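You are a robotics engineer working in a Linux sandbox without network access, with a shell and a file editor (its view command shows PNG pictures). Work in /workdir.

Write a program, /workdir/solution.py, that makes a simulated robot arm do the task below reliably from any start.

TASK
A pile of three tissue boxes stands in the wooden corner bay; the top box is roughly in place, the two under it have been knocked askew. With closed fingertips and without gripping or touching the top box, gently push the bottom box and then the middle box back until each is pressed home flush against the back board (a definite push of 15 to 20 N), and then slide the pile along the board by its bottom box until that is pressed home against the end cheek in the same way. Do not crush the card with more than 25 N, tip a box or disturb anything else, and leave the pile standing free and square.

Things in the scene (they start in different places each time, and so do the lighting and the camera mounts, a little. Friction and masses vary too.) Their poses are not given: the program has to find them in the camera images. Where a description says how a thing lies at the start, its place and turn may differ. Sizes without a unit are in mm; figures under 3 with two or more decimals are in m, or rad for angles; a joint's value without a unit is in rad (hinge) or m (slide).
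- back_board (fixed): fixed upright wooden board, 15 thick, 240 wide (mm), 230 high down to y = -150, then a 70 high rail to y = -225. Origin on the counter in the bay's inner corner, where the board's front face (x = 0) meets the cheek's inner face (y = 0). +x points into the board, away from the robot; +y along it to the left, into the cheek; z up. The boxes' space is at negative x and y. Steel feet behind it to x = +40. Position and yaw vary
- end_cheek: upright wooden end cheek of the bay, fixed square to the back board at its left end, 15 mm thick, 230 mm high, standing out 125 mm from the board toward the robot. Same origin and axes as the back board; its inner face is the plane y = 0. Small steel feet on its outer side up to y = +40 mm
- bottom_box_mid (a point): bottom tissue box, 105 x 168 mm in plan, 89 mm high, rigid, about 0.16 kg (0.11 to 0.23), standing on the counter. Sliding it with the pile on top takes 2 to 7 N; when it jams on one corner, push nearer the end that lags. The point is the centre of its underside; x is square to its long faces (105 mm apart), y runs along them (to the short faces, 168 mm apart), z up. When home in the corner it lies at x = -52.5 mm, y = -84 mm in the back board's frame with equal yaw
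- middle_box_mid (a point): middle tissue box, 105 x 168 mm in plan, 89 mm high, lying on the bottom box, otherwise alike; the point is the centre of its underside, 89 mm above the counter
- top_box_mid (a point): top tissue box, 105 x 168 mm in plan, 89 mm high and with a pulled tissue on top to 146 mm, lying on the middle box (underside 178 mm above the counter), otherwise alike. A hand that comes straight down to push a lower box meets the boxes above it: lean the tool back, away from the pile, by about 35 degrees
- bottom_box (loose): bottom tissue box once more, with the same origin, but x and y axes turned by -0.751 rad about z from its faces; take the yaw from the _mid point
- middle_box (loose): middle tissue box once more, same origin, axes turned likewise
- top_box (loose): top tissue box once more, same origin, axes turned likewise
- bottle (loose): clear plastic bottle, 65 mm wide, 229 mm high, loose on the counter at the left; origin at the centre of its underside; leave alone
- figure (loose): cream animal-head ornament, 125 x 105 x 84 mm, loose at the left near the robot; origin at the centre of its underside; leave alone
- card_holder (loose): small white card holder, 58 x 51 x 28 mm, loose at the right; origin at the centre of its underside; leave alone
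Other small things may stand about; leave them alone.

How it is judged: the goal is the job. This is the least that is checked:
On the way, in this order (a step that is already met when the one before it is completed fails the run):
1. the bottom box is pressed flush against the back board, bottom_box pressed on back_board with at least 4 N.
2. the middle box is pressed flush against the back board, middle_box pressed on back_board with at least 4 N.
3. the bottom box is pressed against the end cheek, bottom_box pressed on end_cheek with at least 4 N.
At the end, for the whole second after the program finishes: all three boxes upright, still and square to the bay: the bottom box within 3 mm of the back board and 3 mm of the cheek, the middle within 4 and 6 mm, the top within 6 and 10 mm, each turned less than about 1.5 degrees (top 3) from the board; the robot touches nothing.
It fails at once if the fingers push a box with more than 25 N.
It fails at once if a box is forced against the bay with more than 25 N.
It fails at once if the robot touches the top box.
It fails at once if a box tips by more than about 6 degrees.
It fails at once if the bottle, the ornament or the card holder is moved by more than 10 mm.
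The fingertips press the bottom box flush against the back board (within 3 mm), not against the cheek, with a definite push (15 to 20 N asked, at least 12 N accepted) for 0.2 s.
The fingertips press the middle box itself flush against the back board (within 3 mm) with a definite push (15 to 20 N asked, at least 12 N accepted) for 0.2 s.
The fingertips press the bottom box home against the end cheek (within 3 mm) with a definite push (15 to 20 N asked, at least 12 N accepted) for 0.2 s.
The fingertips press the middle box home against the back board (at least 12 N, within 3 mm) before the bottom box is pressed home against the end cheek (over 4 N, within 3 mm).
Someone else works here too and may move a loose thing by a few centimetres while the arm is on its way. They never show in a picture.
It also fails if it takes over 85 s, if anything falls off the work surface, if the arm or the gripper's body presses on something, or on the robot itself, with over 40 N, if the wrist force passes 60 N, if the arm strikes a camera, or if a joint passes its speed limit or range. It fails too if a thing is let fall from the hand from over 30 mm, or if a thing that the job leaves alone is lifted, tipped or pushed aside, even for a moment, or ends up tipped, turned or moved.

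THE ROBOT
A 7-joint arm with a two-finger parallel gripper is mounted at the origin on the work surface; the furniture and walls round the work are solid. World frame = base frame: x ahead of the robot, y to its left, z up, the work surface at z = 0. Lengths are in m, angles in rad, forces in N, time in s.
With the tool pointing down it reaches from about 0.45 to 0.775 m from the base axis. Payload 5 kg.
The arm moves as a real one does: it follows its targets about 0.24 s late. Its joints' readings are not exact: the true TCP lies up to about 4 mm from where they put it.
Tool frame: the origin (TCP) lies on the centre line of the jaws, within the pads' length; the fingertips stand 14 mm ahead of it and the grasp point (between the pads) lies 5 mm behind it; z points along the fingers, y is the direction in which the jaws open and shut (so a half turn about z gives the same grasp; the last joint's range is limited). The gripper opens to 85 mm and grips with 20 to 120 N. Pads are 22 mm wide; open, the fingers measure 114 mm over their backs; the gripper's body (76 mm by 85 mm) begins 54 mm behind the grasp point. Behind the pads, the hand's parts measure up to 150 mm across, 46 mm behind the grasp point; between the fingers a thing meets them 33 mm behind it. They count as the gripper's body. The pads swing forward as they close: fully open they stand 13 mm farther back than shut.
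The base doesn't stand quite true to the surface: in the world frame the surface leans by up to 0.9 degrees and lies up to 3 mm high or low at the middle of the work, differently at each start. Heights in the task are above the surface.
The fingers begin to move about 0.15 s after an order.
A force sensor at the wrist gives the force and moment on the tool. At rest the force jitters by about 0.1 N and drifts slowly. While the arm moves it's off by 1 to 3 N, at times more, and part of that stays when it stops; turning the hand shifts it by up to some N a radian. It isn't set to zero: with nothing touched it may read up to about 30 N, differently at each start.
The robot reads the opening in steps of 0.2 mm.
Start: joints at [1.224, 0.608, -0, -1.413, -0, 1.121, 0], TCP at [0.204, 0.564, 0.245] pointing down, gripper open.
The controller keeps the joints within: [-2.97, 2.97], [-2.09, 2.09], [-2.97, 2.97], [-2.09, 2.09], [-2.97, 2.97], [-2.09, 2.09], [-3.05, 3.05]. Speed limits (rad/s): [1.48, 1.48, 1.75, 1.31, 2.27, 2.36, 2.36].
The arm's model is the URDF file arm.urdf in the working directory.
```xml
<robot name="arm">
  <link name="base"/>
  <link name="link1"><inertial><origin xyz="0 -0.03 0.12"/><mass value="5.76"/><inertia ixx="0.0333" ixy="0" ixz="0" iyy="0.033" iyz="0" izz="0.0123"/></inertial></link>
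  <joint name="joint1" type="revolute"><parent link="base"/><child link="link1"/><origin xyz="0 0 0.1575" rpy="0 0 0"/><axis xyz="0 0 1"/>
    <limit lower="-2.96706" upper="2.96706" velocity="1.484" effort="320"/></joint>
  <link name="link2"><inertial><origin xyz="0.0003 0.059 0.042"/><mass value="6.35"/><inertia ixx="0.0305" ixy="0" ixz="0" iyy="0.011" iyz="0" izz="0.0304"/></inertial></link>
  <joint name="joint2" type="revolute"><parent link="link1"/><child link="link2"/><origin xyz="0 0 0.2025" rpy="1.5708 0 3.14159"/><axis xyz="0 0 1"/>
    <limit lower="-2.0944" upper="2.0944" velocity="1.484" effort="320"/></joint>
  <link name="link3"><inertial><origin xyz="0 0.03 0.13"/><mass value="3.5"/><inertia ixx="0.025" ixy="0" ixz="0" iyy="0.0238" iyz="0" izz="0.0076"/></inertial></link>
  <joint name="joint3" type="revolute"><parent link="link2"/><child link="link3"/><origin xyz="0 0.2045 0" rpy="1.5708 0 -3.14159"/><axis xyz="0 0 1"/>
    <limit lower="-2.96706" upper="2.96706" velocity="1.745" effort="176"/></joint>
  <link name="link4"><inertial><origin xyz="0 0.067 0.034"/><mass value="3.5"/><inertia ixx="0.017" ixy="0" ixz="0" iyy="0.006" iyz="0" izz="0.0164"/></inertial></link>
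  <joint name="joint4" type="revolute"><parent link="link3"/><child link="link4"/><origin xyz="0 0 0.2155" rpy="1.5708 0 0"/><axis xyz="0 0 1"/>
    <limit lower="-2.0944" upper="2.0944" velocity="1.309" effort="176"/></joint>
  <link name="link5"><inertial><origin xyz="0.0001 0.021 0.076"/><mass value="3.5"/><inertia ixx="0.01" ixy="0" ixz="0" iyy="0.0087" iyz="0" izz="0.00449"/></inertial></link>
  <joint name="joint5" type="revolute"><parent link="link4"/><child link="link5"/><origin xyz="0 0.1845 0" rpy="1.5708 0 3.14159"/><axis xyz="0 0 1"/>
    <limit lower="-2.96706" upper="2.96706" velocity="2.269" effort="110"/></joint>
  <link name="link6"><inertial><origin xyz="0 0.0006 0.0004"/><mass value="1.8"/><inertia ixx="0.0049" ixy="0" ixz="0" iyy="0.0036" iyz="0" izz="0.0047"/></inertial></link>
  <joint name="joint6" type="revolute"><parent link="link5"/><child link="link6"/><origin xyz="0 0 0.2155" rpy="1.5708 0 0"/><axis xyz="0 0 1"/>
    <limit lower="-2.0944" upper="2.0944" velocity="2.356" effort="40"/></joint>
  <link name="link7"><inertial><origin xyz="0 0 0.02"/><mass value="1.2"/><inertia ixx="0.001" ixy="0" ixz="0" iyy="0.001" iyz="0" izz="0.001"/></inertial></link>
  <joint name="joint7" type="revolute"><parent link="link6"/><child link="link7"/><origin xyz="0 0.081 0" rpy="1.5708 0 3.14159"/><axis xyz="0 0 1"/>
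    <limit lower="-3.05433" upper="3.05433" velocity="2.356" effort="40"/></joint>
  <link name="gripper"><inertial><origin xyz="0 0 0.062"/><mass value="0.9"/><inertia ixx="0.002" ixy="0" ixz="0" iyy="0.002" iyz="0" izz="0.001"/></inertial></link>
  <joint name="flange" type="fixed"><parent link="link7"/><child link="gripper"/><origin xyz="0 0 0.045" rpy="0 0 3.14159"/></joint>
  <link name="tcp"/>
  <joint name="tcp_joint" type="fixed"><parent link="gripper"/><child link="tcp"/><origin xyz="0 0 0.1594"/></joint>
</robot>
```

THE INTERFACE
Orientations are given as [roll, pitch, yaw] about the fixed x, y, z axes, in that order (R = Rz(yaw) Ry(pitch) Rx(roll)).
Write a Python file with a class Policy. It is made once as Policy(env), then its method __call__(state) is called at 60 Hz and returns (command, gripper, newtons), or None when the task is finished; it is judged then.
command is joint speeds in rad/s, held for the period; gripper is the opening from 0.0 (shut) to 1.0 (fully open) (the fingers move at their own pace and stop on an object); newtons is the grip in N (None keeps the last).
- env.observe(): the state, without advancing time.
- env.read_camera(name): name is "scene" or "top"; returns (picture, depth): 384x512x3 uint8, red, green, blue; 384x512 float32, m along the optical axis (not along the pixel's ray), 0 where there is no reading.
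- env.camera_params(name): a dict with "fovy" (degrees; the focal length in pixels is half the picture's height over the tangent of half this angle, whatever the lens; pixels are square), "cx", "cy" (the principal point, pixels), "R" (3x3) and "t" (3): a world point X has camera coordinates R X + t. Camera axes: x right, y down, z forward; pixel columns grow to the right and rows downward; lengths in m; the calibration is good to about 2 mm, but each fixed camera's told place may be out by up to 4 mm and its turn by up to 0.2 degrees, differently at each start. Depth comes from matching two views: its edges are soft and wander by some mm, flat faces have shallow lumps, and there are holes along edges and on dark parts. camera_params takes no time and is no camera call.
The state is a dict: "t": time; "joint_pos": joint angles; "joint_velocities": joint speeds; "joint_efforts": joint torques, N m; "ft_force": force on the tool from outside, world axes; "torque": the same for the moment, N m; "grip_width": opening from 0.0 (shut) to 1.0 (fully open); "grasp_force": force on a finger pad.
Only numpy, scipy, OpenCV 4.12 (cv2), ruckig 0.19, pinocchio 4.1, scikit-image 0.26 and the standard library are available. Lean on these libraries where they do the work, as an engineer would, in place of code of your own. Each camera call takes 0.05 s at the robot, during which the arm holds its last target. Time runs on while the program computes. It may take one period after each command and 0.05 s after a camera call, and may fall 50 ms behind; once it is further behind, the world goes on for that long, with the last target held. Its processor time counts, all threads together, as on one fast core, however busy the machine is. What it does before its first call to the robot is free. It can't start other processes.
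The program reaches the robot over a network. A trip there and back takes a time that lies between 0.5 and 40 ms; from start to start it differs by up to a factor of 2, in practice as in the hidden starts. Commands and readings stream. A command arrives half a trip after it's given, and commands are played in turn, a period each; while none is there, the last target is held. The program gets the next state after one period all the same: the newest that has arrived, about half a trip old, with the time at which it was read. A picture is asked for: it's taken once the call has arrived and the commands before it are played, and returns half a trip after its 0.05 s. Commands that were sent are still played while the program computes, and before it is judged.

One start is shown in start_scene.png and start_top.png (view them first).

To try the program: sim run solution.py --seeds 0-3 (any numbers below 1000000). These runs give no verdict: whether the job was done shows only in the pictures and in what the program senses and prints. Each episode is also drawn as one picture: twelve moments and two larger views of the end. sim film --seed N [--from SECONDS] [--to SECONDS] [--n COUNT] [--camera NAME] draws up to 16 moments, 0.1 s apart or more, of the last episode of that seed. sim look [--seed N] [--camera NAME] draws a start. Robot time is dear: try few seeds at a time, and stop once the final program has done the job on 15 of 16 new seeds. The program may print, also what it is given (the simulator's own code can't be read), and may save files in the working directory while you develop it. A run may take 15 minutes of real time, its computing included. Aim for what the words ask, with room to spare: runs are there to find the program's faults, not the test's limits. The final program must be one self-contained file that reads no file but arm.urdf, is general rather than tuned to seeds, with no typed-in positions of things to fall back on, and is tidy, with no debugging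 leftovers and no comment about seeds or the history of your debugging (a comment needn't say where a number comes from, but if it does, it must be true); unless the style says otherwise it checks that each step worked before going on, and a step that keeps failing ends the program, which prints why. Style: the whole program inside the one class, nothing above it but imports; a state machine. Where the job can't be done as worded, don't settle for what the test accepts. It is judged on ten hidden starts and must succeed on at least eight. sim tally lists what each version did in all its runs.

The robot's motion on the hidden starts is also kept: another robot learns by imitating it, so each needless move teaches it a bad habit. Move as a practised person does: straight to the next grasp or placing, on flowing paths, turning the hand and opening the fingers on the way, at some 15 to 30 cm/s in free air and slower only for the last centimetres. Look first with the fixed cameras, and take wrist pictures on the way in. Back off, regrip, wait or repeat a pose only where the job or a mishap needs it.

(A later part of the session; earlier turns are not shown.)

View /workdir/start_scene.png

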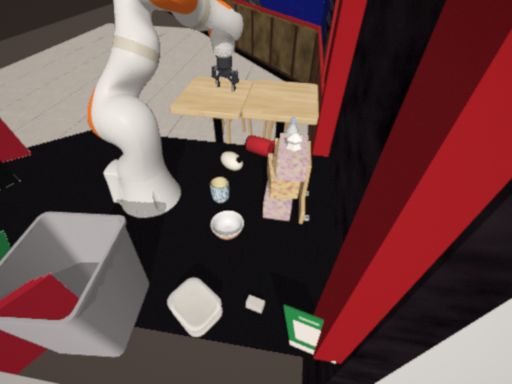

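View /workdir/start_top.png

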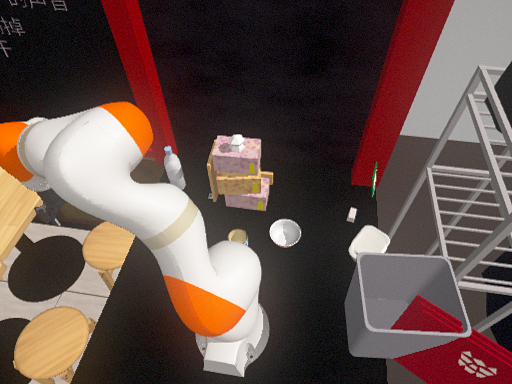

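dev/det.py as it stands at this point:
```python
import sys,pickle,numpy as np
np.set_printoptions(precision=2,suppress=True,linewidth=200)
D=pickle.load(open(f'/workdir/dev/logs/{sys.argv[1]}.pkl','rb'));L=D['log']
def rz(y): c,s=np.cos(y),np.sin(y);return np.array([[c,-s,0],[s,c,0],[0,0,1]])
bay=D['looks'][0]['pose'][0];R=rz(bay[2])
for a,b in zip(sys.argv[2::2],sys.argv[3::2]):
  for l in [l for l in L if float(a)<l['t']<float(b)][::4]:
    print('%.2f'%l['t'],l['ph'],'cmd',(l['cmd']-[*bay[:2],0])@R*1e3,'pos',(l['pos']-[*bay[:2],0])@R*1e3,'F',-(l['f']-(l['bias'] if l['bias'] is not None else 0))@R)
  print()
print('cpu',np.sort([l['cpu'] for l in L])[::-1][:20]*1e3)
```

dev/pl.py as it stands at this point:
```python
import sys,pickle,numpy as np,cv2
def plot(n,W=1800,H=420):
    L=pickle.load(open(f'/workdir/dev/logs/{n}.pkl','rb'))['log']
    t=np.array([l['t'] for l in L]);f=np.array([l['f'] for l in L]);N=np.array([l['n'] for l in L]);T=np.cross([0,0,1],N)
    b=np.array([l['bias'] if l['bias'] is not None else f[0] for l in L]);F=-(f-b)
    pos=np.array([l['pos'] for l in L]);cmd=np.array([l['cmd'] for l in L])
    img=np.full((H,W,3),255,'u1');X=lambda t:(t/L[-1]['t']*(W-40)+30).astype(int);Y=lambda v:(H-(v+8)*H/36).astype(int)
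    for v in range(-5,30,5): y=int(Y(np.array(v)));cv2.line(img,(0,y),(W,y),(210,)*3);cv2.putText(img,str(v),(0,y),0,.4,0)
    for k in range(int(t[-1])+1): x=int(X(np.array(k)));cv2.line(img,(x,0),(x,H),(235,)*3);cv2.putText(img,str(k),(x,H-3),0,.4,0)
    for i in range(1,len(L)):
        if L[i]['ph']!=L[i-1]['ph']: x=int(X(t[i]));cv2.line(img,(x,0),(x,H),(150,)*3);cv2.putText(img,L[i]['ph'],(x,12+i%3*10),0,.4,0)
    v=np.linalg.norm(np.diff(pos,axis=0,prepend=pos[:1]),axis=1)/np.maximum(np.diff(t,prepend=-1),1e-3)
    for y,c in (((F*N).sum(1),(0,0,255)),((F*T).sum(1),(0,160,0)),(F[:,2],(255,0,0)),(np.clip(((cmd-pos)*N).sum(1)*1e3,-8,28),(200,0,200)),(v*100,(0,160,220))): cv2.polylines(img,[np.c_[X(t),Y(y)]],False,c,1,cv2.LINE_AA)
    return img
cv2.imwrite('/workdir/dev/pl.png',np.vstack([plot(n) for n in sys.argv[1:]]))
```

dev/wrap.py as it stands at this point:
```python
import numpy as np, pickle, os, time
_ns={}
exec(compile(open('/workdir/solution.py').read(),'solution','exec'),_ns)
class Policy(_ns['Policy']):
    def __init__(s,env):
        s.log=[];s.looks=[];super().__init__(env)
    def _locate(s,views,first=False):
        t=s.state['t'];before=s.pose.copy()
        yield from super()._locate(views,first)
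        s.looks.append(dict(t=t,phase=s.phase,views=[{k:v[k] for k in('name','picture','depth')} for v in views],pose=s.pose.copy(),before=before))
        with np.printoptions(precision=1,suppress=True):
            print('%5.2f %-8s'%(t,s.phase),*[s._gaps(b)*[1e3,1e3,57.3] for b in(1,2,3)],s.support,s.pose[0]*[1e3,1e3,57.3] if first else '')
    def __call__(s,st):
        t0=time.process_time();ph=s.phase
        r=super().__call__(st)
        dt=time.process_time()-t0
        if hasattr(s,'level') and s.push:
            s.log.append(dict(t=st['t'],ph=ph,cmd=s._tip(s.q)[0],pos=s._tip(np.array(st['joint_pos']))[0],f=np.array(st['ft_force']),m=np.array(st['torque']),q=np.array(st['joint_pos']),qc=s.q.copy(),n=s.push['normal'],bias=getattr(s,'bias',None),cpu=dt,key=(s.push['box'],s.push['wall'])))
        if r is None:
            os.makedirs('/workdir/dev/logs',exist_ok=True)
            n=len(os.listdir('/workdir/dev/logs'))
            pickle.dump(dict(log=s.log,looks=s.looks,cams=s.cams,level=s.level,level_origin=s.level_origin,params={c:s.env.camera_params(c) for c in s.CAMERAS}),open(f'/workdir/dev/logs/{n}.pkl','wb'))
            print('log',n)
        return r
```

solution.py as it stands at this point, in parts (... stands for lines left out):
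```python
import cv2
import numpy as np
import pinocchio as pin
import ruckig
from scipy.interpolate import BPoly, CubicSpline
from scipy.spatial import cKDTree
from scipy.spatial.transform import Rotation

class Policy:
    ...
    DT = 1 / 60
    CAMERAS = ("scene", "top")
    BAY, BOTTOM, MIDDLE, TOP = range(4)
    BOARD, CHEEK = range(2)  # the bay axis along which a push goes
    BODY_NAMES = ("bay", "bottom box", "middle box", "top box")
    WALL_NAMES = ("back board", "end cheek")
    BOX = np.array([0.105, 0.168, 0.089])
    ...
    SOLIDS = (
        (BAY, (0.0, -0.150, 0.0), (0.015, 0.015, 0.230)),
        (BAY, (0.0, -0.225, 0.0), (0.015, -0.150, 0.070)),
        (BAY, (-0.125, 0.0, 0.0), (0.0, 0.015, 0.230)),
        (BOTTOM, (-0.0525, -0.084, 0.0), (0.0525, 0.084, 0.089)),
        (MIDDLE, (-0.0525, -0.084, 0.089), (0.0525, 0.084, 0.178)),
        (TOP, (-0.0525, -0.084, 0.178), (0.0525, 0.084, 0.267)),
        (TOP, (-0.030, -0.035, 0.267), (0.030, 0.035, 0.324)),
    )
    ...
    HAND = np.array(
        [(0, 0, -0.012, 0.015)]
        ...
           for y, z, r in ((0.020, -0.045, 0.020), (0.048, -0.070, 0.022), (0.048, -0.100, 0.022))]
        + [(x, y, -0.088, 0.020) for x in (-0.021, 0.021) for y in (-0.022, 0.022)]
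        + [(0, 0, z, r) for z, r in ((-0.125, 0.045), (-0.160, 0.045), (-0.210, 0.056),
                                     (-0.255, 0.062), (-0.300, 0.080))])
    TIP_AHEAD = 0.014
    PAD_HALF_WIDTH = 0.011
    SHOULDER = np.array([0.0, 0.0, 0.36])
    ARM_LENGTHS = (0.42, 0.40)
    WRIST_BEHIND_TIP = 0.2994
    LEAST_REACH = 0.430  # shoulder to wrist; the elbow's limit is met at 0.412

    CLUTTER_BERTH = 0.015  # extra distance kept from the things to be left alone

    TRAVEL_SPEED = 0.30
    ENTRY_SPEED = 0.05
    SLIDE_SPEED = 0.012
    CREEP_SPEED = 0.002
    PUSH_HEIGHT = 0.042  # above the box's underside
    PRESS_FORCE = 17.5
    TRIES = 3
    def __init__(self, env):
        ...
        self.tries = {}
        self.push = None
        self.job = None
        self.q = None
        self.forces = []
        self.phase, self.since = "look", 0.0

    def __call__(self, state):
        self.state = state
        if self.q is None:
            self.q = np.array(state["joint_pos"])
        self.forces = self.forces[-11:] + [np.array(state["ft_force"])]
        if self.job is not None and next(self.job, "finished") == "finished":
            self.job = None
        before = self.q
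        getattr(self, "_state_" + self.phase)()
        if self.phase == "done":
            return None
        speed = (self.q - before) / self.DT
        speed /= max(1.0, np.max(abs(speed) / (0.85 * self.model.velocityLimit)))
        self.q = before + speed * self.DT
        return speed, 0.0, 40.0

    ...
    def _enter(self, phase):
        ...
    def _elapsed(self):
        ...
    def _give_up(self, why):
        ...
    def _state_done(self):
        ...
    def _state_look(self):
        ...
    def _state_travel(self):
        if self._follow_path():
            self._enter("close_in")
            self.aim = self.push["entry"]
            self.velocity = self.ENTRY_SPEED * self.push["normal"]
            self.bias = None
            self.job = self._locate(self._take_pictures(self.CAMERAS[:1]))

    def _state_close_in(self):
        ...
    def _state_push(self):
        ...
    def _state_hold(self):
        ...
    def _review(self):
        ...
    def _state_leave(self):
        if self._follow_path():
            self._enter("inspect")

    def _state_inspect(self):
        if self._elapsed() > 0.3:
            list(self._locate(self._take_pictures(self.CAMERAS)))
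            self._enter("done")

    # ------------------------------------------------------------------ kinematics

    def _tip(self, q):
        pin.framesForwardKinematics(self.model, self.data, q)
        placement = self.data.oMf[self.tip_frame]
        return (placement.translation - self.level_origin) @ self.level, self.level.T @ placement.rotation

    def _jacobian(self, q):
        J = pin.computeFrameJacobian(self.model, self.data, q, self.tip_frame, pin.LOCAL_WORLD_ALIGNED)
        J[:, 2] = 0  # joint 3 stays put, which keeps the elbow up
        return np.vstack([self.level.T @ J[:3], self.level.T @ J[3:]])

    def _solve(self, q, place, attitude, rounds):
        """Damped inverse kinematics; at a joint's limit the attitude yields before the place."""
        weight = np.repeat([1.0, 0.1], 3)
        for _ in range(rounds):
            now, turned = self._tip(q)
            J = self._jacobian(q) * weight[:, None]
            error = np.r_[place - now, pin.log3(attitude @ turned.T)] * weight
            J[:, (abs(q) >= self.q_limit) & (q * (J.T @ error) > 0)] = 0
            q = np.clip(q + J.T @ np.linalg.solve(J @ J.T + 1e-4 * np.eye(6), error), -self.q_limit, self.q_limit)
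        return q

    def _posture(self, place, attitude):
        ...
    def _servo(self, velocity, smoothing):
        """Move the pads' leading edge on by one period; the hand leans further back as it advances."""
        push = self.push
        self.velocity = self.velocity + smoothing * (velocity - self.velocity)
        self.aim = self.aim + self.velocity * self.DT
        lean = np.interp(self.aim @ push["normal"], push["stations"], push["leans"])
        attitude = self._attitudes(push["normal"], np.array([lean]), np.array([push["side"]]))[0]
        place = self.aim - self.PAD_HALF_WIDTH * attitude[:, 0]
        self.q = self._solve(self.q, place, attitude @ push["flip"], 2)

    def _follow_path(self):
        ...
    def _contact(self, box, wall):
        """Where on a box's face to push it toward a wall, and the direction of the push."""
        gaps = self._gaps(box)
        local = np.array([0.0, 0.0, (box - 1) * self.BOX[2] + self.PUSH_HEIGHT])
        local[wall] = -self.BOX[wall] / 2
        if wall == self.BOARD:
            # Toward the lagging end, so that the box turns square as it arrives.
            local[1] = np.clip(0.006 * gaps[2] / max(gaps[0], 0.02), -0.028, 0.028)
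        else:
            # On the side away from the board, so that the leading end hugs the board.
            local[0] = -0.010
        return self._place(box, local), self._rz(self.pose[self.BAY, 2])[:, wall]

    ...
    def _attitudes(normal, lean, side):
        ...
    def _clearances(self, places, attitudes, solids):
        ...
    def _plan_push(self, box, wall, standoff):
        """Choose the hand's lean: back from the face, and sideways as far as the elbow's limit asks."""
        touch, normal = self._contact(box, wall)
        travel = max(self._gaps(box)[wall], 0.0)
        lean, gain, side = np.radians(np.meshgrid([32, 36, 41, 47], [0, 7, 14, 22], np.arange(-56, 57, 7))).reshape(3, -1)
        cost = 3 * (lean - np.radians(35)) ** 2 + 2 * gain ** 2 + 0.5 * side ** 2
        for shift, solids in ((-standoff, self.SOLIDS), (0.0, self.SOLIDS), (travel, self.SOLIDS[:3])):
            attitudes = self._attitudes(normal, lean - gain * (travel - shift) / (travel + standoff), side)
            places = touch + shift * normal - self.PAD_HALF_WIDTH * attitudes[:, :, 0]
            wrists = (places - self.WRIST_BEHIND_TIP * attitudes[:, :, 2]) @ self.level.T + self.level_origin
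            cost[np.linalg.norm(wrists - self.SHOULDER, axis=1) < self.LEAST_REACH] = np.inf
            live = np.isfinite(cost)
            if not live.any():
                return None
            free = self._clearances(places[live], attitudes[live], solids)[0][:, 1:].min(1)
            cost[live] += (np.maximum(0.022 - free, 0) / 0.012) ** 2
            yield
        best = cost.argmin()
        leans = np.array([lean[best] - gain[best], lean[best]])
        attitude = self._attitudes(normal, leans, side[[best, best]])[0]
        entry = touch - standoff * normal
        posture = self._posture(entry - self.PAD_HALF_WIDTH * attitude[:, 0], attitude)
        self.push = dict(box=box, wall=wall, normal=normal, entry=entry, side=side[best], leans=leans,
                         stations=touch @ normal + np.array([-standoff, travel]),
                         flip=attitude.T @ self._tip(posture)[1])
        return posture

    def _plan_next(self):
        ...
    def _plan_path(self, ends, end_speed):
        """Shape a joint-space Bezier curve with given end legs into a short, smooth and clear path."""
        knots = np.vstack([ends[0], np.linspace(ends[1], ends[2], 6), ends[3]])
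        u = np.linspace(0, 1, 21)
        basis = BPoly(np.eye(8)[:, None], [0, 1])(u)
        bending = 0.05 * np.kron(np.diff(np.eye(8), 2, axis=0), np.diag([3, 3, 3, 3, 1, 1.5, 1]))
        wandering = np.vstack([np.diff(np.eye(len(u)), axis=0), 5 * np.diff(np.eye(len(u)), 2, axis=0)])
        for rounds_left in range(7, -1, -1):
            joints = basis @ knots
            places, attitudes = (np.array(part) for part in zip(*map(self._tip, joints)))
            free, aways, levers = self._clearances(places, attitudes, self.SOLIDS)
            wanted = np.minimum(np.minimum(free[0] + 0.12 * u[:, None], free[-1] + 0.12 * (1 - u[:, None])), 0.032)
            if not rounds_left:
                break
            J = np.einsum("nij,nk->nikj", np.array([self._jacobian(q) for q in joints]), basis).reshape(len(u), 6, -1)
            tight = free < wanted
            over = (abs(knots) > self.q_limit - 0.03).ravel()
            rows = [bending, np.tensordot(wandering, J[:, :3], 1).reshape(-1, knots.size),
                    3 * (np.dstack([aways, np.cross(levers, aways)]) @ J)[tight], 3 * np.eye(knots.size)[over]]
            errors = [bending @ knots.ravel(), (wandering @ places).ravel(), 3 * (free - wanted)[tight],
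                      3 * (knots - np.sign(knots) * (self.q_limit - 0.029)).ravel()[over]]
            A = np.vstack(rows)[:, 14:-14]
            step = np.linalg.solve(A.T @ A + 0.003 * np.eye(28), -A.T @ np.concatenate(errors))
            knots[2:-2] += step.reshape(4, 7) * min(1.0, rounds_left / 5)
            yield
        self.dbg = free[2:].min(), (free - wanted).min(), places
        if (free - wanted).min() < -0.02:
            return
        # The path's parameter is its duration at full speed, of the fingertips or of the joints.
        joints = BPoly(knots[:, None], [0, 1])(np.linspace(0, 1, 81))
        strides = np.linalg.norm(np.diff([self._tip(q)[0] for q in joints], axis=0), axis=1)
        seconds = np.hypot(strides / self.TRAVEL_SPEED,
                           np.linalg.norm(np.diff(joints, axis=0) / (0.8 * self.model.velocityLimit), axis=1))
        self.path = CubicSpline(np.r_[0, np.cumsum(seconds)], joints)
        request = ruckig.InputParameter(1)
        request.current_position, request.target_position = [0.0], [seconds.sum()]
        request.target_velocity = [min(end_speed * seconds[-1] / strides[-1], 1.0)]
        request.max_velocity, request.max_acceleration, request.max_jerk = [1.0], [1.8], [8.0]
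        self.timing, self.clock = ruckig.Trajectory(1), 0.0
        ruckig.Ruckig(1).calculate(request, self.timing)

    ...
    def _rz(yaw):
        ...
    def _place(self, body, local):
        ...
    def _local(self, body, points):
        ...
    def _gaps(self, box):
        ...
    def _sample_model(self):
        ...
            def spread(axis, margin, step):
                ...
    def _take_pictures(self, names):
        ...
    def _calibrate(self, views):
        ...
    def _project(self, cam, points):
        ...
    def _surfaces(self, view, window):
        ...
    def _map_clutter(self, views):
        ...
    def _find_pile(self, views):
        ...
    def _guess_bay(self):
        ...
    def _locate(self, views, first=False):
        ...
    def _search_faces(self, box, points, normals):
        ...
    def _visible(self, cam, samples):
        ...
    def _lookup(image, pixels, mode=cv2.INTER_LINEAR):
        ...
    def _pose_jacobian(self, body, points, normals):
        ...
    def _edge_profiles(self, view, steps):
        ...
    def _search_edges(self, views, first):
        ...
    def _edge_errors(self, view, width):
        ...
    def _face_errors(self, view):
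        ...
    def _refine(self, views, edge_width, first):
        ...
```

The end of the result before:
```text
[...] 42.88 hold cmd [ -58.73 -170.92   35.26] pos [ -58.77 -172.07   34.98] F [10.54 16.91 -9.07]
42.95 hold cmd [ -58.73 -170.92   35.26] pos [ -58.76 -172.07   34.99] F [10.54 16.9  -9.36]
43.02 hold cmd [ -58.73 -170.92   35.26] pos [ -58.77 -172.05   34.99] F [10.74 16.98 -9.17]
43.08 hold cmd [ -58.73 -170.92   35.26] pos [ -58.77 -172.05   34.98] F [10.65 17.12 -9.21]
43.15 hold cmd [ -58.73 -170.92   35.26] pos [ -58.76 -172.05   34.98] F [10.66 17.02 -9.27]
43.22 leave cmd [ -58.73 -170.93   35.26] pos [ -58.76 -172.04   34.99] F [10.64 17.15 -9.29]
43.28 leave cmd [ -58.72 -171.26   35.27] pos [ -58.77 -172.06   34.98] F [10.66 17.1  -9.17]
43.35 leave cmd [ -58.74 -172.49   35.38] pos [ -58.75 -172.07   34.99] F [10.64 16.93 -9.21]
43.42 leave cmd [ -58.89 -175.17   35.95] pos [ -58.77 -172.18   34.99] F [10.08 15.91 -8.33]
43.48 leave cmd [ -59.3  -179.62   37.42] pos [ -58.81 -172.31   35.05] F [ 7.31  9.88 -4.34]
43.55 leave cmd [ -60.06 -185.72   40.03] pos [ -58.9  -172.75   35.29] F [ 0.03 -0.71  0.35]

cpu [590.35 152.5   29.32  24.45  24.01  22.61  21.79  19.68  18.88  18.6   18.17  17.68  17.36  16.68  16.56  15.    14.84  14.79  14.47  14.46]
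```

```bash
cd /workdir; cat > dev/idn.py <<'E'
import sys,pickle,numpy as np,pinocchio as pin
from scipy.optimize import least_squares
from scipy.signal import lfilter
sys.path.insert(0,'/workdir')
from solution import Policy
np.set_printoptions(precision=3,suppress=True,linewidth=200)
p=Policy(None);p.level=np.eye(3);p.level_origin=np.zeros(3)
rows=[]
for n in sys.argv[1:]:
  L=pickle.load(open(f'/workdir/dev/logs/{n}.pkl','rb'))['log']
  t=np.array([l['t'] for l in L]);qc=np.array([l['qc'] for l in L]);q=np.array([l['q'] for l in L])
  m=np.flatnonzero(t<3.0)[1:]
  def sim(x,u,order):
    y=u-u[0]
    for T in x[1:1+order]:
        a=np.exp(-1/60/T);y=lfilter([1-a],[1,-a],y,axis=0)
    k=np.arange(len(u));return np.array([np.interp(k-x[0]*60,k,c) for c in y.T]).T+u[0]
  for o in (1,2):
    r=least_squares(lambda x:(sim(x,qc[m],o)-q[m]).ravel(),[.1,.1,.05][:o+1],bounds=(1e-3,1));print(n,r.x,np.sqrt(2*r.cost/len(m)/7)*1e3)
  for i in range(1,len(L)):
    if L[i-1]['ph']=='hold' and L[i]['ph']!='hold':
        S=L[i-10:i];F=-np.mean([l['f']-l['bias'] for l in S],0);qq=np.mean([l['q'] for l in S],0);dq=np.mean([l['qc']-l['q'] for l in S],0)
        p._tip(qq);J=pin.computeFrameJacobian(p.model,p.data,qq,p.tip_frame,pin.LOCAL_WORLD_ALIGNED)[:3]
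        tau=J.T@F;print('tau',tau,'dq',dq*1e3);rows.append((tau,dq))
T,D=np.array(rows).transpose(1,0,2);print('k',(T*T).sum(0)/(T*D).sum(0))
E
python3 dev/idn.py 0; python3 dev/det.py 0 5.3 6.0 17.8 18.3 24.6 25.6 30.3 31.5
```

```text
0 [0.138 0.149] 0.13593583043043922
0 [0.093 0.128 0.074] 0.030476554004726812
tau [-4.978  0.418 -5.265  6.187 -2.77  -0.414  0.   ] dq [-0.388  0.035 -0.677  0.828 -0.555 -0.288 -0.008]
tau [-4.208  0.762 -4.137  6.523 -3.131 -1.098  0.   ] dq [-0.349  0.066 -0.548  0.865 -0.628 -0.659 -0.015]
tau [8.631 2.565 8.399 2.517 1.501 1.185 0.   ] dq [0.603 0.176 1.132 0.333 0.338 0.548 0.067]
k [13601.599 14223.719  7521.532  7512.859  4921.808  1864.199     0.   ]
5.31 push cmd [-144.7  -119.57   36.64] pos [-148.09 -119.58   36.65] F [0.04 0.14 0.19]
5.38 push cmd [-143.9  -119.57   36.64] pos [-147.26 -119.6    36.66] F [ 0.27 -0.2  -0.11]
5.44 push cmd [-143.1  -119.57   36.64] pos [-146.47 -119.56   36.64] F [ 0.32  0.08 -0.22]
5.51 push cmd [-142.3  -119.57   36.64] pos [-145.65 -119.56   36.65] F [ 0.18  0.15 -0.14]
5.58 push cmd [-141.5  -119.57   36.64] pos [-144.85 -119.56   36.65] F [ 0.8  -0.08 -0.07]
5.64 push cmd [-140.7  -119.57   36.64] pos [-144.08 -119.56   36.63] F [ 1.63 -0.18 -0.23]
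5.71 push cmd [-139.9  -119.57   36.64] pos [-143.28 -119.56   36.62] F [ 1.44  0.08 -0.44]
5.78 push cmd [-139.1  -119.57   36.64] pos [-142.5  -119.58   36.61] F [ 1.61 -0.06 -0.55]
5.84 push cmd [-138.3  -119.57   36.64] pos [-141.7  -119.57   36.61] F [ 1.45 -0.14 -0.28]
5.91 push cmd [-137.5  -119.57   36.64] pos [-140.9  -119.57   36.61] F [ 1.6  -0.2  -0.39]
5.97 push cmd [-136.7  -119.57   36.64] pos [-140.11 -119.55   36.6 ] F [ 1.6  -0.13 -0.54]

17.82 push cmd [-127.88 -124.65  125.64] pos [-130.38 -124.68  125.66] F [0.07 0.23 0.03]
17.88 push cmd [-127.44 -124.65  125.64] pos [-129.75 -124.66  125.65] F [0.01 0.02 0.15]
17.95 push cmd [-127.04 -124.65  125.64] pos [-129.14 -124.66  125.65] F [ 0.   -0.14 -0.05]
18.02 push cmd [-126.68 -124.65  125.64] pos [-128.6  -124.67  125.64] F [0.04 0.11 0.16]
18.08 push cmd [-126.36 -124.65  125.64] pos [-128.08 -124.66  125.66] F [-0.3  -0.02  0.03]
18.15 push cmd [-126.06 -124.65  125.64] pos [-127.64 -124.7   125.64] F [ 1.01  0.51 -0.21]
18.22 push cmd [-125.8  -124.65  125.64] pos [-127.26 -124.72  125.62] F [ 1.04  0.77 -0.16]
18.28 push cmd [-125.56 -124.65  125.64] pos [-126.88 -124.7   125.62] F [0.81 0.59 0.  ]

24.62 push cmd [-112.66 -124.65  125.64] pos [-113.26 -124.69  125.62] F [ 0.86  0.34 -0.03]
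24.68 push cmd [-112.53 -124.65  125.64] pos [-113.13 -124.68  125.62] F [ 0.99  0.37 -0.11]
24.75 push cmd [-112.39 -124.65  125.64] pos [-112.99 -124.7   125.62] F [ 1.07  0.57 -0.05]
24.82 push cmd [-112.26 -124.65  125.64] pos [-112.88 -124.7   125.61] F [ 2.61  0.53 -0.32]
24.88 push cmd [-112.13 -124.65  125.64] pos [-112.8  -124.72  125.59] F [ 4.9   0.25 -1.48]
24.95 push cmd [-111.99 -124.65  125.64] pos [-112.73 -124.71  125.58] F [ 7.57  0.17 -2.44]
25.02 push cmd [-111.9  -124.65  125.64] pos [-112.67 -124.72  125.56] F [10.69 -0.22 -3.91]
25.08 push cmd [-111.87 -124.65  125.64] pos [-112.61 -124.73  125.55] F [13.71 -0.4  -4.9 ]
25.15 push cmd [-111.85 -124.65  125.64] pos [-112.56 -124.72  125.52] F [16.31 -0.51 -6.12]
25.37 hold cmd [-111.85 -124.65  125.64] pos [-112.48 -124.72  125.49] F [21.19 -0.86 -8.27]
25.43 hold cmd [-111.85 -124.65  125.64] pos [-112.48 -124.72  125.47] F [21.66 -0.96 -8.62]
25.50 hold cmd [-111.85 -124.65  125.64] pos [-112.46 -124.72  125.47] F [22.09 -1.04 -8.63]
25.57 hold cmd [-111.85 -124.65  125.64] pos [-112.46 -124.73  125.46] F [22.17 -0.88 -8.59]

30.31 push cmd [ -60.3  -223.39   35.26] pos [ -60.4  -226.72   35.26] F [-0.23 -0.11 -0.03]
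30.38 push cmd [ -60.28 -222.59   35.26] pos [ -60.4  -225.93   35.24] F [-0.28 -0.21  0.28]
30.44 push cmd [ -60.25 -221.79   35.26] pos [ -60.35 -225.12   35.28] F [-0.36  0.07  0.04]
30.51 push cmd [ -60.23 -220.99   35.26] pos [ -60.34 -224.33   35.25] F [-0.15 -0.02  0.23]
30.57 push cmd [ -60.2  -220.19   35.26] pos [ -60.31 -223.51   35.26] F [-0.26  0.31  0.12]
30.64 push cmd [ -60.18 -219.39   35.26] pos [ -60.28 -222.72   35.27] F [-0.05 -0.02  0.15]
30.71 push cmd [ -60.16 -218.59   35.26] pos [ -60.24 -221.99   35.25] F [ 0.5   1.14 -0.39]
30.77 push cmd [ -60.13 -217.79   35.26] pos [ -60.24 -221.22   35.23] F [ 0.84  1.23 -0.62]
30.84 push cmd [ -60.11 -216.99   35.26] pos [ -60.22 -220.42   35.23] F [ 0.86  1.38 -0.74]
30.91 push cmd [ -60.08 -216.19   35.26] pos [ -60.22 -219.67   35.21] F [ 1.28  1.71 -0.88]
30.98 push cmd [ -60.06 -215.39   35.26] pos [ -60.2  -218.82   35.22] F [ 1.61  1.82 -0.9 ]
31.04 push cmd [ -60.04 -214.59   35.26] pos [ -60.18 -218.05   35.22] F [ 1.81  2.23 -0.86]
31.11 push cmd [ -60.01 -213.79   35.26] pos [ -60.17 -217.26   35.21] F [ 1.87  2.2  -0.78]
31.18 push cmd [ -59.99 -212.99   35.26] pos [ -60.15 -216.46   35.19] F [ 1.68  1.83 -0.7 ]
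31.24 push cmd [ -59.96 -212.19   35.26] pos [ -60.12 -215.67   35.2 ] F [ 1.99  2.05 -0.68]
31.31 push cmd [ -59.94 -211.39   35.26] pos [ -60.09 -214.87   35.21] F [ 1.84  1.97 -0.54]
31.38 push cmd [ -59.92 -210.59   35.26] pos [ -60.09 -214.06   35.2 ] F [ 2.08  2.27 -0.47]
31.44 push cmd [ -59.89 -209.79   35.26] pos [ -60.08 -213.27   35.18] F [ 2.17  2.6  -0.75]

cpu [590.35 152.5   29.32  24.45  24.01  22.61  21.79  19.68  18.88  18.6   18.17  17.68  17.36  16.68  16.56  15.    14.84  14.79  14.47  14.46]
```

```bash
cd /workdir; python3 - <<'E'
s=open('solution.py').read()
a=s.index('    TRAVEL_SPEED =');b=s.index('    # ------------------------------------------------------------------ kinematics')
s=s[:a]+'''    # The arm's give and lag, fitted to logged presses and moves.
    JOINT_STIFFNESS = np.array([14000, 14000, 7500, 7500, 4900, 1900, 1900])  # N m / rad
    CONTACT_GIVE = 2e-5  # m / N
    DEAD_TIME, SLOW_LAG, FAST_LAG = 0.09, 0.128, 0.074

    TRAVEL_SPEED = 0.30
    ENTRY_SPEED = 0.04
    SLIDE_SPEED = 0.02
    PUSH_HEIGHT = 0.042  # above the box's underside
    PRESS_FORCE = 17.5
    MOST_DRAG = 7.0
    FORCE_RATE = 8.0  # 1 / s
    # Gaps to the board and the cheek, and yaw, beyond which the cameras can tell that a box is not home.
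    HOME_LIMITS = {BOTTOM: (0.004, 0.004, 0.045), MIDDLE: (0.0045, 0.0055, 0.045), TOP: (0.006, 0.010, 0.055)}
    TRIES = 3

    def __init__(self, env):
        cv2.setNumThreads(1)
        self.env = env
        self.model = pin.buildModelFromUrdf("arm.urdf")
        tcp = self.model.frames[self.model.getFrameId("tcp")]
        ahead = pin.SE3(np.eye(3), np.array([0, 0, self.TIP_AHEAD]))
        self.tip_frame = self.model.addFrame(
            pin.Frame("tip", tcp.parentJoint, tcp.placement * ahead, pin.FrameType.OP_FRAME))
        self.data = self.model.createData()
        self.q_limit = self.model.upperPositionLimit - 0.03
        self._sample_model()
        self.todo = [(self.BOTTOM, self.BOARD), (self.MIDDLE, self.BOARD), (self.BOTTOM, self.CHEEK)]
        self.failures = Counter()
        self.felt_home = {}  # per wall: how far along the push the pads were when a box was flush
        self.forces = deque(maxlen=12)
        self.strides = deque(maxlen=60)  # (time, displacement) of the latest fingertip orders
        self.q = self.push = self.job = None
        self.phase, self.since = "look", 0.0

    def __call__(self, state):
        self.now = state["t"]
        self.measured = np.array(state["joint_pos"])
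        self.opening = state["grip_width"]
        self.forces.append(np.array(state["ft_force"]))
        if self.q is None:
            self.q = self.measured
        if self.job is not None and next(self.job, "finished") == "finished":
            self.job = None
        before = self.q
        if self.phase != "done":
            getattr(self, "_state_" + self.phase)()
        if self.phase == "done":
            return None
        speed = (self.q - before) / self.DT
        speed /= max(1.0, np.max(abs(speed) / (0.85 * self.model.velocityLimit)))
        self.q = before + speed * self.DT
        return speed, 0.0, 40.0

    # ------------------------------------------------------------------ states

    def _enter(self, phase):
        self.phase, self.since = phase, self.now

    def _elapsed(self):
        return self.now - self.since

    def _stop(self, why):
        print("Stopped:", why)
        self._enter("done")

    def _may_retry(self, why):
        """Count a failure; once it has recurred too often, abandon the job and say why."""
        self.failures[why] += 1
        if self.failures[why] < self.TRIES:
            return True
        print("Giving up:", why)
        self.todo, self.abandoned = [], True
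        return False

    def _state_look(self):
        views = self._take_pictures(self.CAMERAS)
        self._calibrate(views)
        if self._find_pile(views):
            list(self._locate(views, first=True))
            if self.support.min() > 50 and self._gaps(self.TOP)[:2].min() > -0.003:
                self._map_clutter(views)
                list(self._plan_next())
                self._set_off()
                return
        if not self._may_retry("the pile and its bay cannot be made out in the pictures"):
            self._enter("done")

    def _set_off(self):
        if self.path is None:
            self._stop("there is no clear way for the hand within the arm's reach")
        else:
            self._enter("travel" if self.todo else "leave")

    def _state_travel(self):
        before = self._tip(self.q)[0]
        if self._follow_path():
            self.aim, self.velocity = self.push["entry"], self.ENTRY_SPEED * self.push["normal"]
            self.job = self._check_unmoved()
            self._enter("close_in")

    def _check_unmoved(self):
        """A last look on the way in; the earlier two-camera fit stands unless a box has been moved."""
        known = self.pose.copy()
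        yield from self._locate(self._take_pictures(self.CAMERAS[:1]))
        moved = (abs(self.pose - known) > (0.007, 0.007, 0.08)).any(1)
        self.pose[~moved] = known[~moved]
        if moved.any() and self._may_retry("the boxes keep being moved"):
            yield from ()
            self._enter("replan")
            yield from self._plan_next()

    def _state_replan(self):
        if self.job is None:
            self._set_off()

    def _state_close_in(self):
        """Slow down toward the face, and zero the force sensor just short of it."""
        push = self.push
        room = (push["touch"] - self.aim) @ push["normal"] - 0.008
        self._servo(np.clip(3 * room + self.SLIDE_SPEED, 0, self.ENTRY_SPEED) * push["normal"], 0.3)
        if self.job is None and room < 0:
            self.bias, self.drag, self.touched = np.mean(self.forces, 0), 4.0, False
            self._enter("push")

    def _state_push(self):
        """Slide the box up to its wall, slowing as it nears, and let the force rise to the press."""
        push = self.push
        normal, wall = push["normal"], push["wall"]
        force = (self.bias - np.mean(list(self.forces)[-2:], 0)) @ self.level
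        load = force @ normal
        self._feel_for_face()
        left = push["home"] - self.aim @ normal
        give, pending = self._compliance(), self._pending()
        board = self._rz(self.pose[self.BAY, 2])[:, self.BOARD]
        lacking = self.PRESS_FORCE * normal + 1.0 * board * (wall == self.CHEEK) - force
        if load > self.drag + 3.0:
            velocity = self.FORCE_RATE * (give @ lacking - pending)
        else:
            # Never faster, near the wall, than the force can be caught in spite of the arm's lag.
            self.drag = min(self.drag + self.DT * (max(load, 1.0) - self.drag), self.MOST_DRAG)
            axes = np.array([normal, np.cross((0, 0, 1), normal), (0, 0, 1)])
            stiffness = np.diag(axes @ np.linalg.inv(give) @ axes.T)
            rates = self.FORCE_RATE * (axes @ lacking / stiffness - axes @ pending)
            rates[0] = max(rates[0], min(1.6 * (left - push["doubt"]), self.SLIDE_SPEED))
            rates[1:] *= 0.5 * self.touched
            velocity = rates @ axes
            if wall == self.CHEEK:
                velocity += 0.02 * rates[0] * np.clip(1 - force @ board / 2, -1, 1) * board
        self._servo(velocity, 1.0)
        if abs(load - self.PRESS_FORCE) < 1.2 and np.linalg.norm(np.linalg.solve(give, pending)) < 2.0:
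            self.job = self._review(pressed=True)
            self._enter("hold")
        elif left < -0.015 or self._elapsed() > 15.0:
            self.job = self._review(pressed=False)
            self._enter("hold")

    def _feel_for_face(self):
        """First touch ties the cameras' picture to the arm, which shows where the wall will be met."""
        push = self.push
        if self.touched or (self.bias - np.mean(list(self.forces)[-4:], 0)) @ self.level @ push["normal"] < 0.7:
            return
        self.touched = True
        late = (self.aim - self._pending() - push["touch"]) @ push["normal"] - 2 * self.DT * self.SLIDE_SPEED
        push["late"] = late
        if push["wall"] not in self.felt_home and push["box"] == self.BOTTOM and abs(late) < 0.010:
            push["home"] += late
            push["doubt"] = 0.0025

    def _review(self, pressed):
        """While the press is held: see whether the box is flush, and plan what comes next."""
        box, wall, normal = self.push["box"], self.push["wall"], self.push["normal"]
        reached = self.aim @ normal - normal @ self._compliance() @ normal * self.PRESS_FORCE
        yield from self._locate(self._take_pictures(self.CAMERAS))
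        gaps, limits = self._gaps(box), self.HOME_LIMITS[box]
        self.push["err"] = reached - self.push["home"]
        if pressed and gaps[wall] < limits[wall] and abs(gaps[2]) < limits[2]:
            self.felt_home[wall] = reached
            self.todo.pop(0)
        else:
            self._may_retry(f"the {self.BODY_NAMES[box]} will not go home against the {self.WALL_NAMES[wall]}")
        yield from self._plan_next()

    def _state_hold(self):
        if self.job is None and self._elapsed() > 0.4:
            self._set_off()

    def _state_leave(self):
        if self._follow_path():
            self._enter("done" if self.abandoned else "inspect")

    def _state_inspect(self):
        """With the hand clear, check the pile; a lower box that is out of place is pushed again."""
        if self._elapsed() < 0.2:
            return
        list(self._locate(self._take_pictures(self.CAMERAS)))
        out = {box: np.abs(self._gaps(box)) * (self._gaps(box) > (0, 0, -np.inf)) > limits
               for box, limits in self.HOME_LIMITS.items()}
        for box in (self.BOTTOM, self.MIDDLE):
            self.todo += [(box, self.BOARD)] * int(out[box][0] or out[box][2]) + [(box, self.CHEEK)] * int(out[box][1])
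        if self.todo and self._may_retry("the pile does not stay square"):
            list(self._plan_next())
            self._set_off()
        elif out[self.TOP].any():
            self._stop("the top box is out of place and must not be touched")
        else:
            self._enter("done")

    # ------------------------------------------------------------------ force model

    def _compliance(self):
        """How far the fingertips' target must move per newton of contact force (3 x 3)."""
        J = self._jacobian(self.q)[:3]
        return J / self.JOINT_STIFFNESS @ J.T + self.CONTACT_GIVE * np.eye(3)

    def _pending(self):
        """The part of the ordered fingertip motion that the lagging arm has yet to make."""
        times, strides = (np.array(part) for part in zip(*self.strides))
        age, slow, fast = np.maximum(self.now - times - self.DEAD_TIME, 0), self.SLOW_LAG, self.FAST_LAG
        return (slow * np.exp(-age / slow) - fast * np.exp(-age / fast)) / (slow - fast) @ strides

'''+s[b:]
s=s.replace("import cv2\n","from collections import Counter, deque\n\nimport cv2\n",1)
s=s.replace("        self.q = self.push = self.job = None\n","        self.q = self.push = self.job = None\n        self.abandoned = False\n")
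s=s.replace("            yield from ()\n","").replace("        before = self._tip(self.q)[0]\n        if self._follow","        if self._follow")
s=s.replace("        J[:, 2] = 0  # joint 3 stays put, which keeps the elbow up\n","")
s=s.replace("J = self._jacobian(q) * weight[:, None]","J = self._jacobian(q) * weight[:, None] * self.MOVING")
s=s.replace("np.array([self._jacobian(q) for q in joints]), basis)","np.array([self._jacobian(q) * self.MOVING for q in joints]), basis)")
s=s.replace("    ARM_LENGTHS =","    MOVING = np.array([1, 1, 0, 1, 1, 1, 1])  # joint 3 stays put, which keeps the elbow up\n    ARM_LENGTHS =")
s=s.replace("        self.aim = self.aim + self.velocity * self.DT\n","        self.aim = self.aim + self.velocity * self.DT\n        self.strides.append((self.now, self.velocity * self.DT))\n")
s=s.replace("""normal=normal, entry=entry, side""","""normal=normal, entry=entry, touch=touch, home=home, doubt=doubt,
                         side""")
s=s.replace("""        self.push = dict(""","""        home, doubt = self._place(self.BAY, (*-self.BOX[:2], 0)) @ normal, 0.010
        if wall in self.felt_home:
            home, doubt = self.felt_home[wall], 0.0025
        self.push = dict(""")
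s=s.replace("""np.clip(0.006 * gaps[2] / max(gaps[0], 0.02), -0.028, 0.028)""","""np.clip(0.006 * gaps[2] / max(gaps[0], 0.015), -0.028, 0.028 if box == self.BOTTOM else 0.040)""")
open('solution.py','w').write(s)
s=open('dev/wrap.py').read()
s=s.replace("t=s.state['t']","t=s.now")
s=s.replace("    def __call__","""    def _plan_next(s):
        p=s.push
        if p and 'err' in p:
            F=(s.bias-np.mean(list(s.forces)[-4:],0))@s.level;n=p['normal']
            pk=max(np.linalg.norm(l['f']-s.bias) for l in s.log if l['ph'] in('push','hold') and l['bias'] is s.bias)
            print('        press',p['box'],p['wall'],'n %.1f tot %.1f peak %.1f drag %.1f late %.1f homeerr %.1f'%(F@n,np.linalg.norm(F),pk,s.drag,p.get('late',9)*1e3,p['err']*1e3),np.degrees([*p['leans'],p['side']]).round())
        yield from super()._plan_next()
        if s.dbg[0]<.008 or s.dbg[1]<-.011: print('        tight',np.round(np.array(s.dbg[:2])*1e3,1))
    def __call__""")
open('dev/wrap.py','w').write(s)
E
sim run dev/wrap.py --seeds 0-3; python3 dev/pl.py 1 2 3 4
```

View /workdir/dev/pl.png

```text
seed 0: ran (31.62 s, 0.37 s of it while the program computed)
  peaks (forces smoothed over 0.04 s; joint_speed as a share of its limit): {'wrist_N': 17.26, 'joint_speed': 0.56}
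  printed:
     0.00 look     [30.3 44.5  5.5] [29.6 11.6 -9.7] [1.2 6.5 0.3] [137 112 101 176] [691.4 124.1 -14.4]
     3.74 close_in [29.3 44.4  5.2] [32.2 10.5 -8. ] [1.4 6.8 0.4] [83 40 35 73] 
    10.97 hold     [ 1.6 48.8  0.7] [12.1 15.1 -8.6] [1.1 8.1 0.8] [ 99  97  94 174] 
            press 1 0 n 17.2 tot 17.2 peak 17.3 drag 2.5 late -0.2 homeerr 0.9 [41. 41. 42.]
    12.81 close_in [ 1.  49.   0.1] [15.1 13.3 -6.5] [1.2 8.7 0.8] [59 44 25 68] 
    18.05 hold     [ 0.8 48.5  0.1] [ 0.8  7.  -0.6] [1.8 2.6 0.9] [ 84 115  51 171] 
            press 2 0 n 17.1 tot 17.1 peak 17.1 drag 1.2 late 0.7 homeerr -0.3 [41. 41. 42.]
    21.65 close_in [ 2.4 48.5  1. ] [ 0.4  5.6 -1. ] [1.5 3.2 0.7] [55 31 16 69] 
    28.29 hold     [ 0.5 -0.6  0.4] [ 0.3 -2.4 -1.2] [ 2.4 -1.4  0.2] [101  19  22 108] 
            press 1 1 n 17.1 tot 17.1 peak 17.2 drag 2.4 late 2.8 homeerr 1.1 [41. 41. 21.]
            tight [ 6.8 -5.3]
    30.10 inspect  [ 0.3 -0.4 -0.3] [ 1.5 -1.6 -0.3] [ 2.4 -1.2 -0.2] [ 97  16  42 119] 
    log 1
seed 1: stopped at 20.40 s: the program stopped with an error, or used up its computing time (20.4 s, 0.12 s of it while the program computed)
  peaks (forces smoothed over 0.04 s; joint_speed as a share of its limit): {'wrist_N': 16.91, 'joint_speed': 0.35}
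  printed:
    Traceback (most recent call last):
      File "/workdir/dev/wrap.py", line 23, in __call__
        r=super().__call__(st)
      File "solution", line 98, in __call__
      File "solution", line 232, in _review
    IndexError: pop from empty list
     0.00 look     [38.9 56.2 -1.6] [30.5 20.4  0.8] [ 2.9  1.8 -0.8] [168 120 135 105] [653.2 263.7   2.7]
     3.37 close_in [38.6 56.9 -1.8] [30.4 20.2  1.1] [ 0.4  1.7 -0.3] [85 55 58 79] 
    10.13 hold     [ 1.9 55.1  0.2] [ 2.2 18.1  2.1] [0.3 2.3 0.2] [112 112 102 147] 
            press 1 0 n 16.7 tot 16.7 peak 16.9 drag 2.6 late 2.8 homeerr -0.9 [29. 36. 42.]
            tight [ 7.3 -2.6]
    12.03 close_in [ 1.1 54.9 -0.4] [11.3 18.5  6.6] [-0.4  2.7  0.1] [85 59 47 78] 
    13.48 close_in [ 1.2 54.8 -0.4] [ 0.7 17.7  0.2] [-0.2  2.6  0. ] [109  61  44  82] 
    14.85 close_in [ 0.5 55.2 -0.9] [11.3 18.7  6.7] [-0.3  2.8 -0.1] [83 57 51 80] 
    Giving up: the boxes keep being moved
    19.95 hold     [ 1.6 54.9  0.1] [ 1.3 20.   0. ] [0.4 3.9 0.1] [ 88 123  97 144] 
seed 2: ran (31.32 s, 0.27 s of it while the program computed)
  peaks (forces smoothed over 0.04 s; joint_speed as a share of its limit): {'wrist_N': 17.26, 'joint_speed': 0.58}
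  printed:
     0.00 look     [33.4 49.3 -9.6] [34.5 14.6 -6.3] [1.1 2.6 0.6] [176 124 136 188] [692.2 139.8 -13. ]
     3.61 close_in [33.1 49.1 -9.8] [35.9 13.3 -5.5] [1.4 3.4 0.7] [94 50 47 78] 
    10.89 hold     [ 0.7 41.1  0.5] [5.9 6.7 2.5] [ 1.3 -0.3  1. ] [122  75 106 172] 
            press 1 0 n 17.1 tot 17.1 peak 17.2 drag 1.2 late 0.8 homeerr 0.7 [33. 47. 42.]
    12.87 close_in [ 1.6 40.7  0.5] [6.4 5.4 2.5] [1.7 0.9 0.9] [82 31 24 80] 
    17.99 hold     [ 0.4 41.1  0.6] [ 0.8  9.  -0.1] [0.9 1.3 0.3] [111 105  98 193] 
            press 2 0 n 17.0 tot 17.0 peak 17.2 drag 1.5 late 1.1 homeerr 0.1 [40. 47. 28.]
    21.85 close_in [ 4.8 42.3  2.9] [ 0.7  7.2 -0.6] [0.8 2.4 0.1] [79 15 25 84] 
    27.91 hold     [0.8 0.1 1. ] [ 0.9 -1.8 -0.2] [ 0.8 -0.9  0.1] [139  31  40 122] 
            press 1 1 n 17.0 tot 17.1 peak 17.3 drag 2.2 late 2.8 homeerr 0.5 [41. 41. 21.]
            tight [ 6.6 -5.2]
    29.75 inspect  [ 0.8 -0.4 -0.1] [ 0.8 -2.  -0.5] [ 0.9 -0.6  0.1] [138  30  41 128] 
    log 2
seed 3: ran (38.41 s, 0.33 s of it while the program computed)
  peaks (forces smoothed over 0.04 s; joint_speed as a share of its limit): {'wrist_N': 17.18, 'joint_speed': 0.5}
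  printed:
     0.00 look     [41.4 55.8 -6.8] [27.  19.4  1.6] [1.7 2.7 0.8] [169 141 140 161] [632.4 155.1  -4.3]
     3.52 close_in [40.1 56.  -7.4] [27.5 19.3  2.6] [1.8 3.9 1.1] [87 53 56 66] 
    14.56 hold     [ 3.3 48.8  2.4] [ 5.7 14.7  5.4] [1.4 0.3 0.5] [ 95  95  90 167] 
            press 1 0 n 17.2 tot 17.2 peak 17.3 drag 1.2 late 12.5 homeerr 1.8 [18. 32. 49.]
            tight [ 6.9 -4.1]
    16.45 close_in [ 1.4 49.2  1. ] [ 6.  14.3  5.4] [2.2 0.6 1. ] [77 50 35 71] 
    21.68 hold     [ 1.1 49.1  0.9] [ 1.6 18.8  0.7] [1.3 3.9 0.6] [117 117 103 162] 
            press 2 0 n 17.1 tot 17.1 peak 17.1 drag 1.2 late 2.9 homeerr 0.2 [34. 41. 49.]
            tight [ 13.7 -12.4]
    25.48 close_in [ 2.4 49.5  1.6] [-15.6  18.7   0.4] [1.5 4.7 0.4] [55 35 41 71] 
    26.73 close_in [ 1.5 49.3  1. ] [ 0.  18.5 -0.3] [1.5 4.8 0.5] [79 33 37 71] 
    27.99 close_in [ 3.3 49.5  2.3] [-15.5  18.4   0.5] [1.5 4.9 0.5] [59 34 41 73] 
    Giving up: the boxes keep being moved
    35.01 hold     [-11.3  40.2   5.3] [ 0.8 -0.6  0.1] [ 1.3 -1.   0.2] [127  19  32 107] 
            press 1 1 n 17.1 tot 17.2 peak 17.2 drag 2.0 late 6.2 homeerr 2.2 [41. 41. 21.]
            tight [-15.  -15.9]
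    log 3
seed 0 drawn, picture: /workdir/pics/film_13_0.png
seed 1 drawn, picture: /workdir/pics/film_13_1.png
seed 2 drawn, picture: /workdir/pics/film_13_2.png
seed 3 drawn, picture: /workdir/pics/film_13_3.png
4 run
Traceback (most recent call last):
  File "/workdir/dev/pl.py", line 15, in <module>
    cv2.imwrite('/workdir/dev/pl.png',np.vstack([plot(n) for n in sys.argv[1:]]))
                                                 ~~~~^^^
  File "/workdir/dev/pl.py", line 3, in plot
    L=pickle.load(open(f'/workdir/dev/logs/{n}.pkl','rb'))['log']
                  ~~~~^^^^^^^^^^^^^^^^^^^^^^^^^^^^^^^^^^^
FileNotFoundError: [Errno 2] No such file or directory: '/workdir/dev/logs/4.pkl'
```

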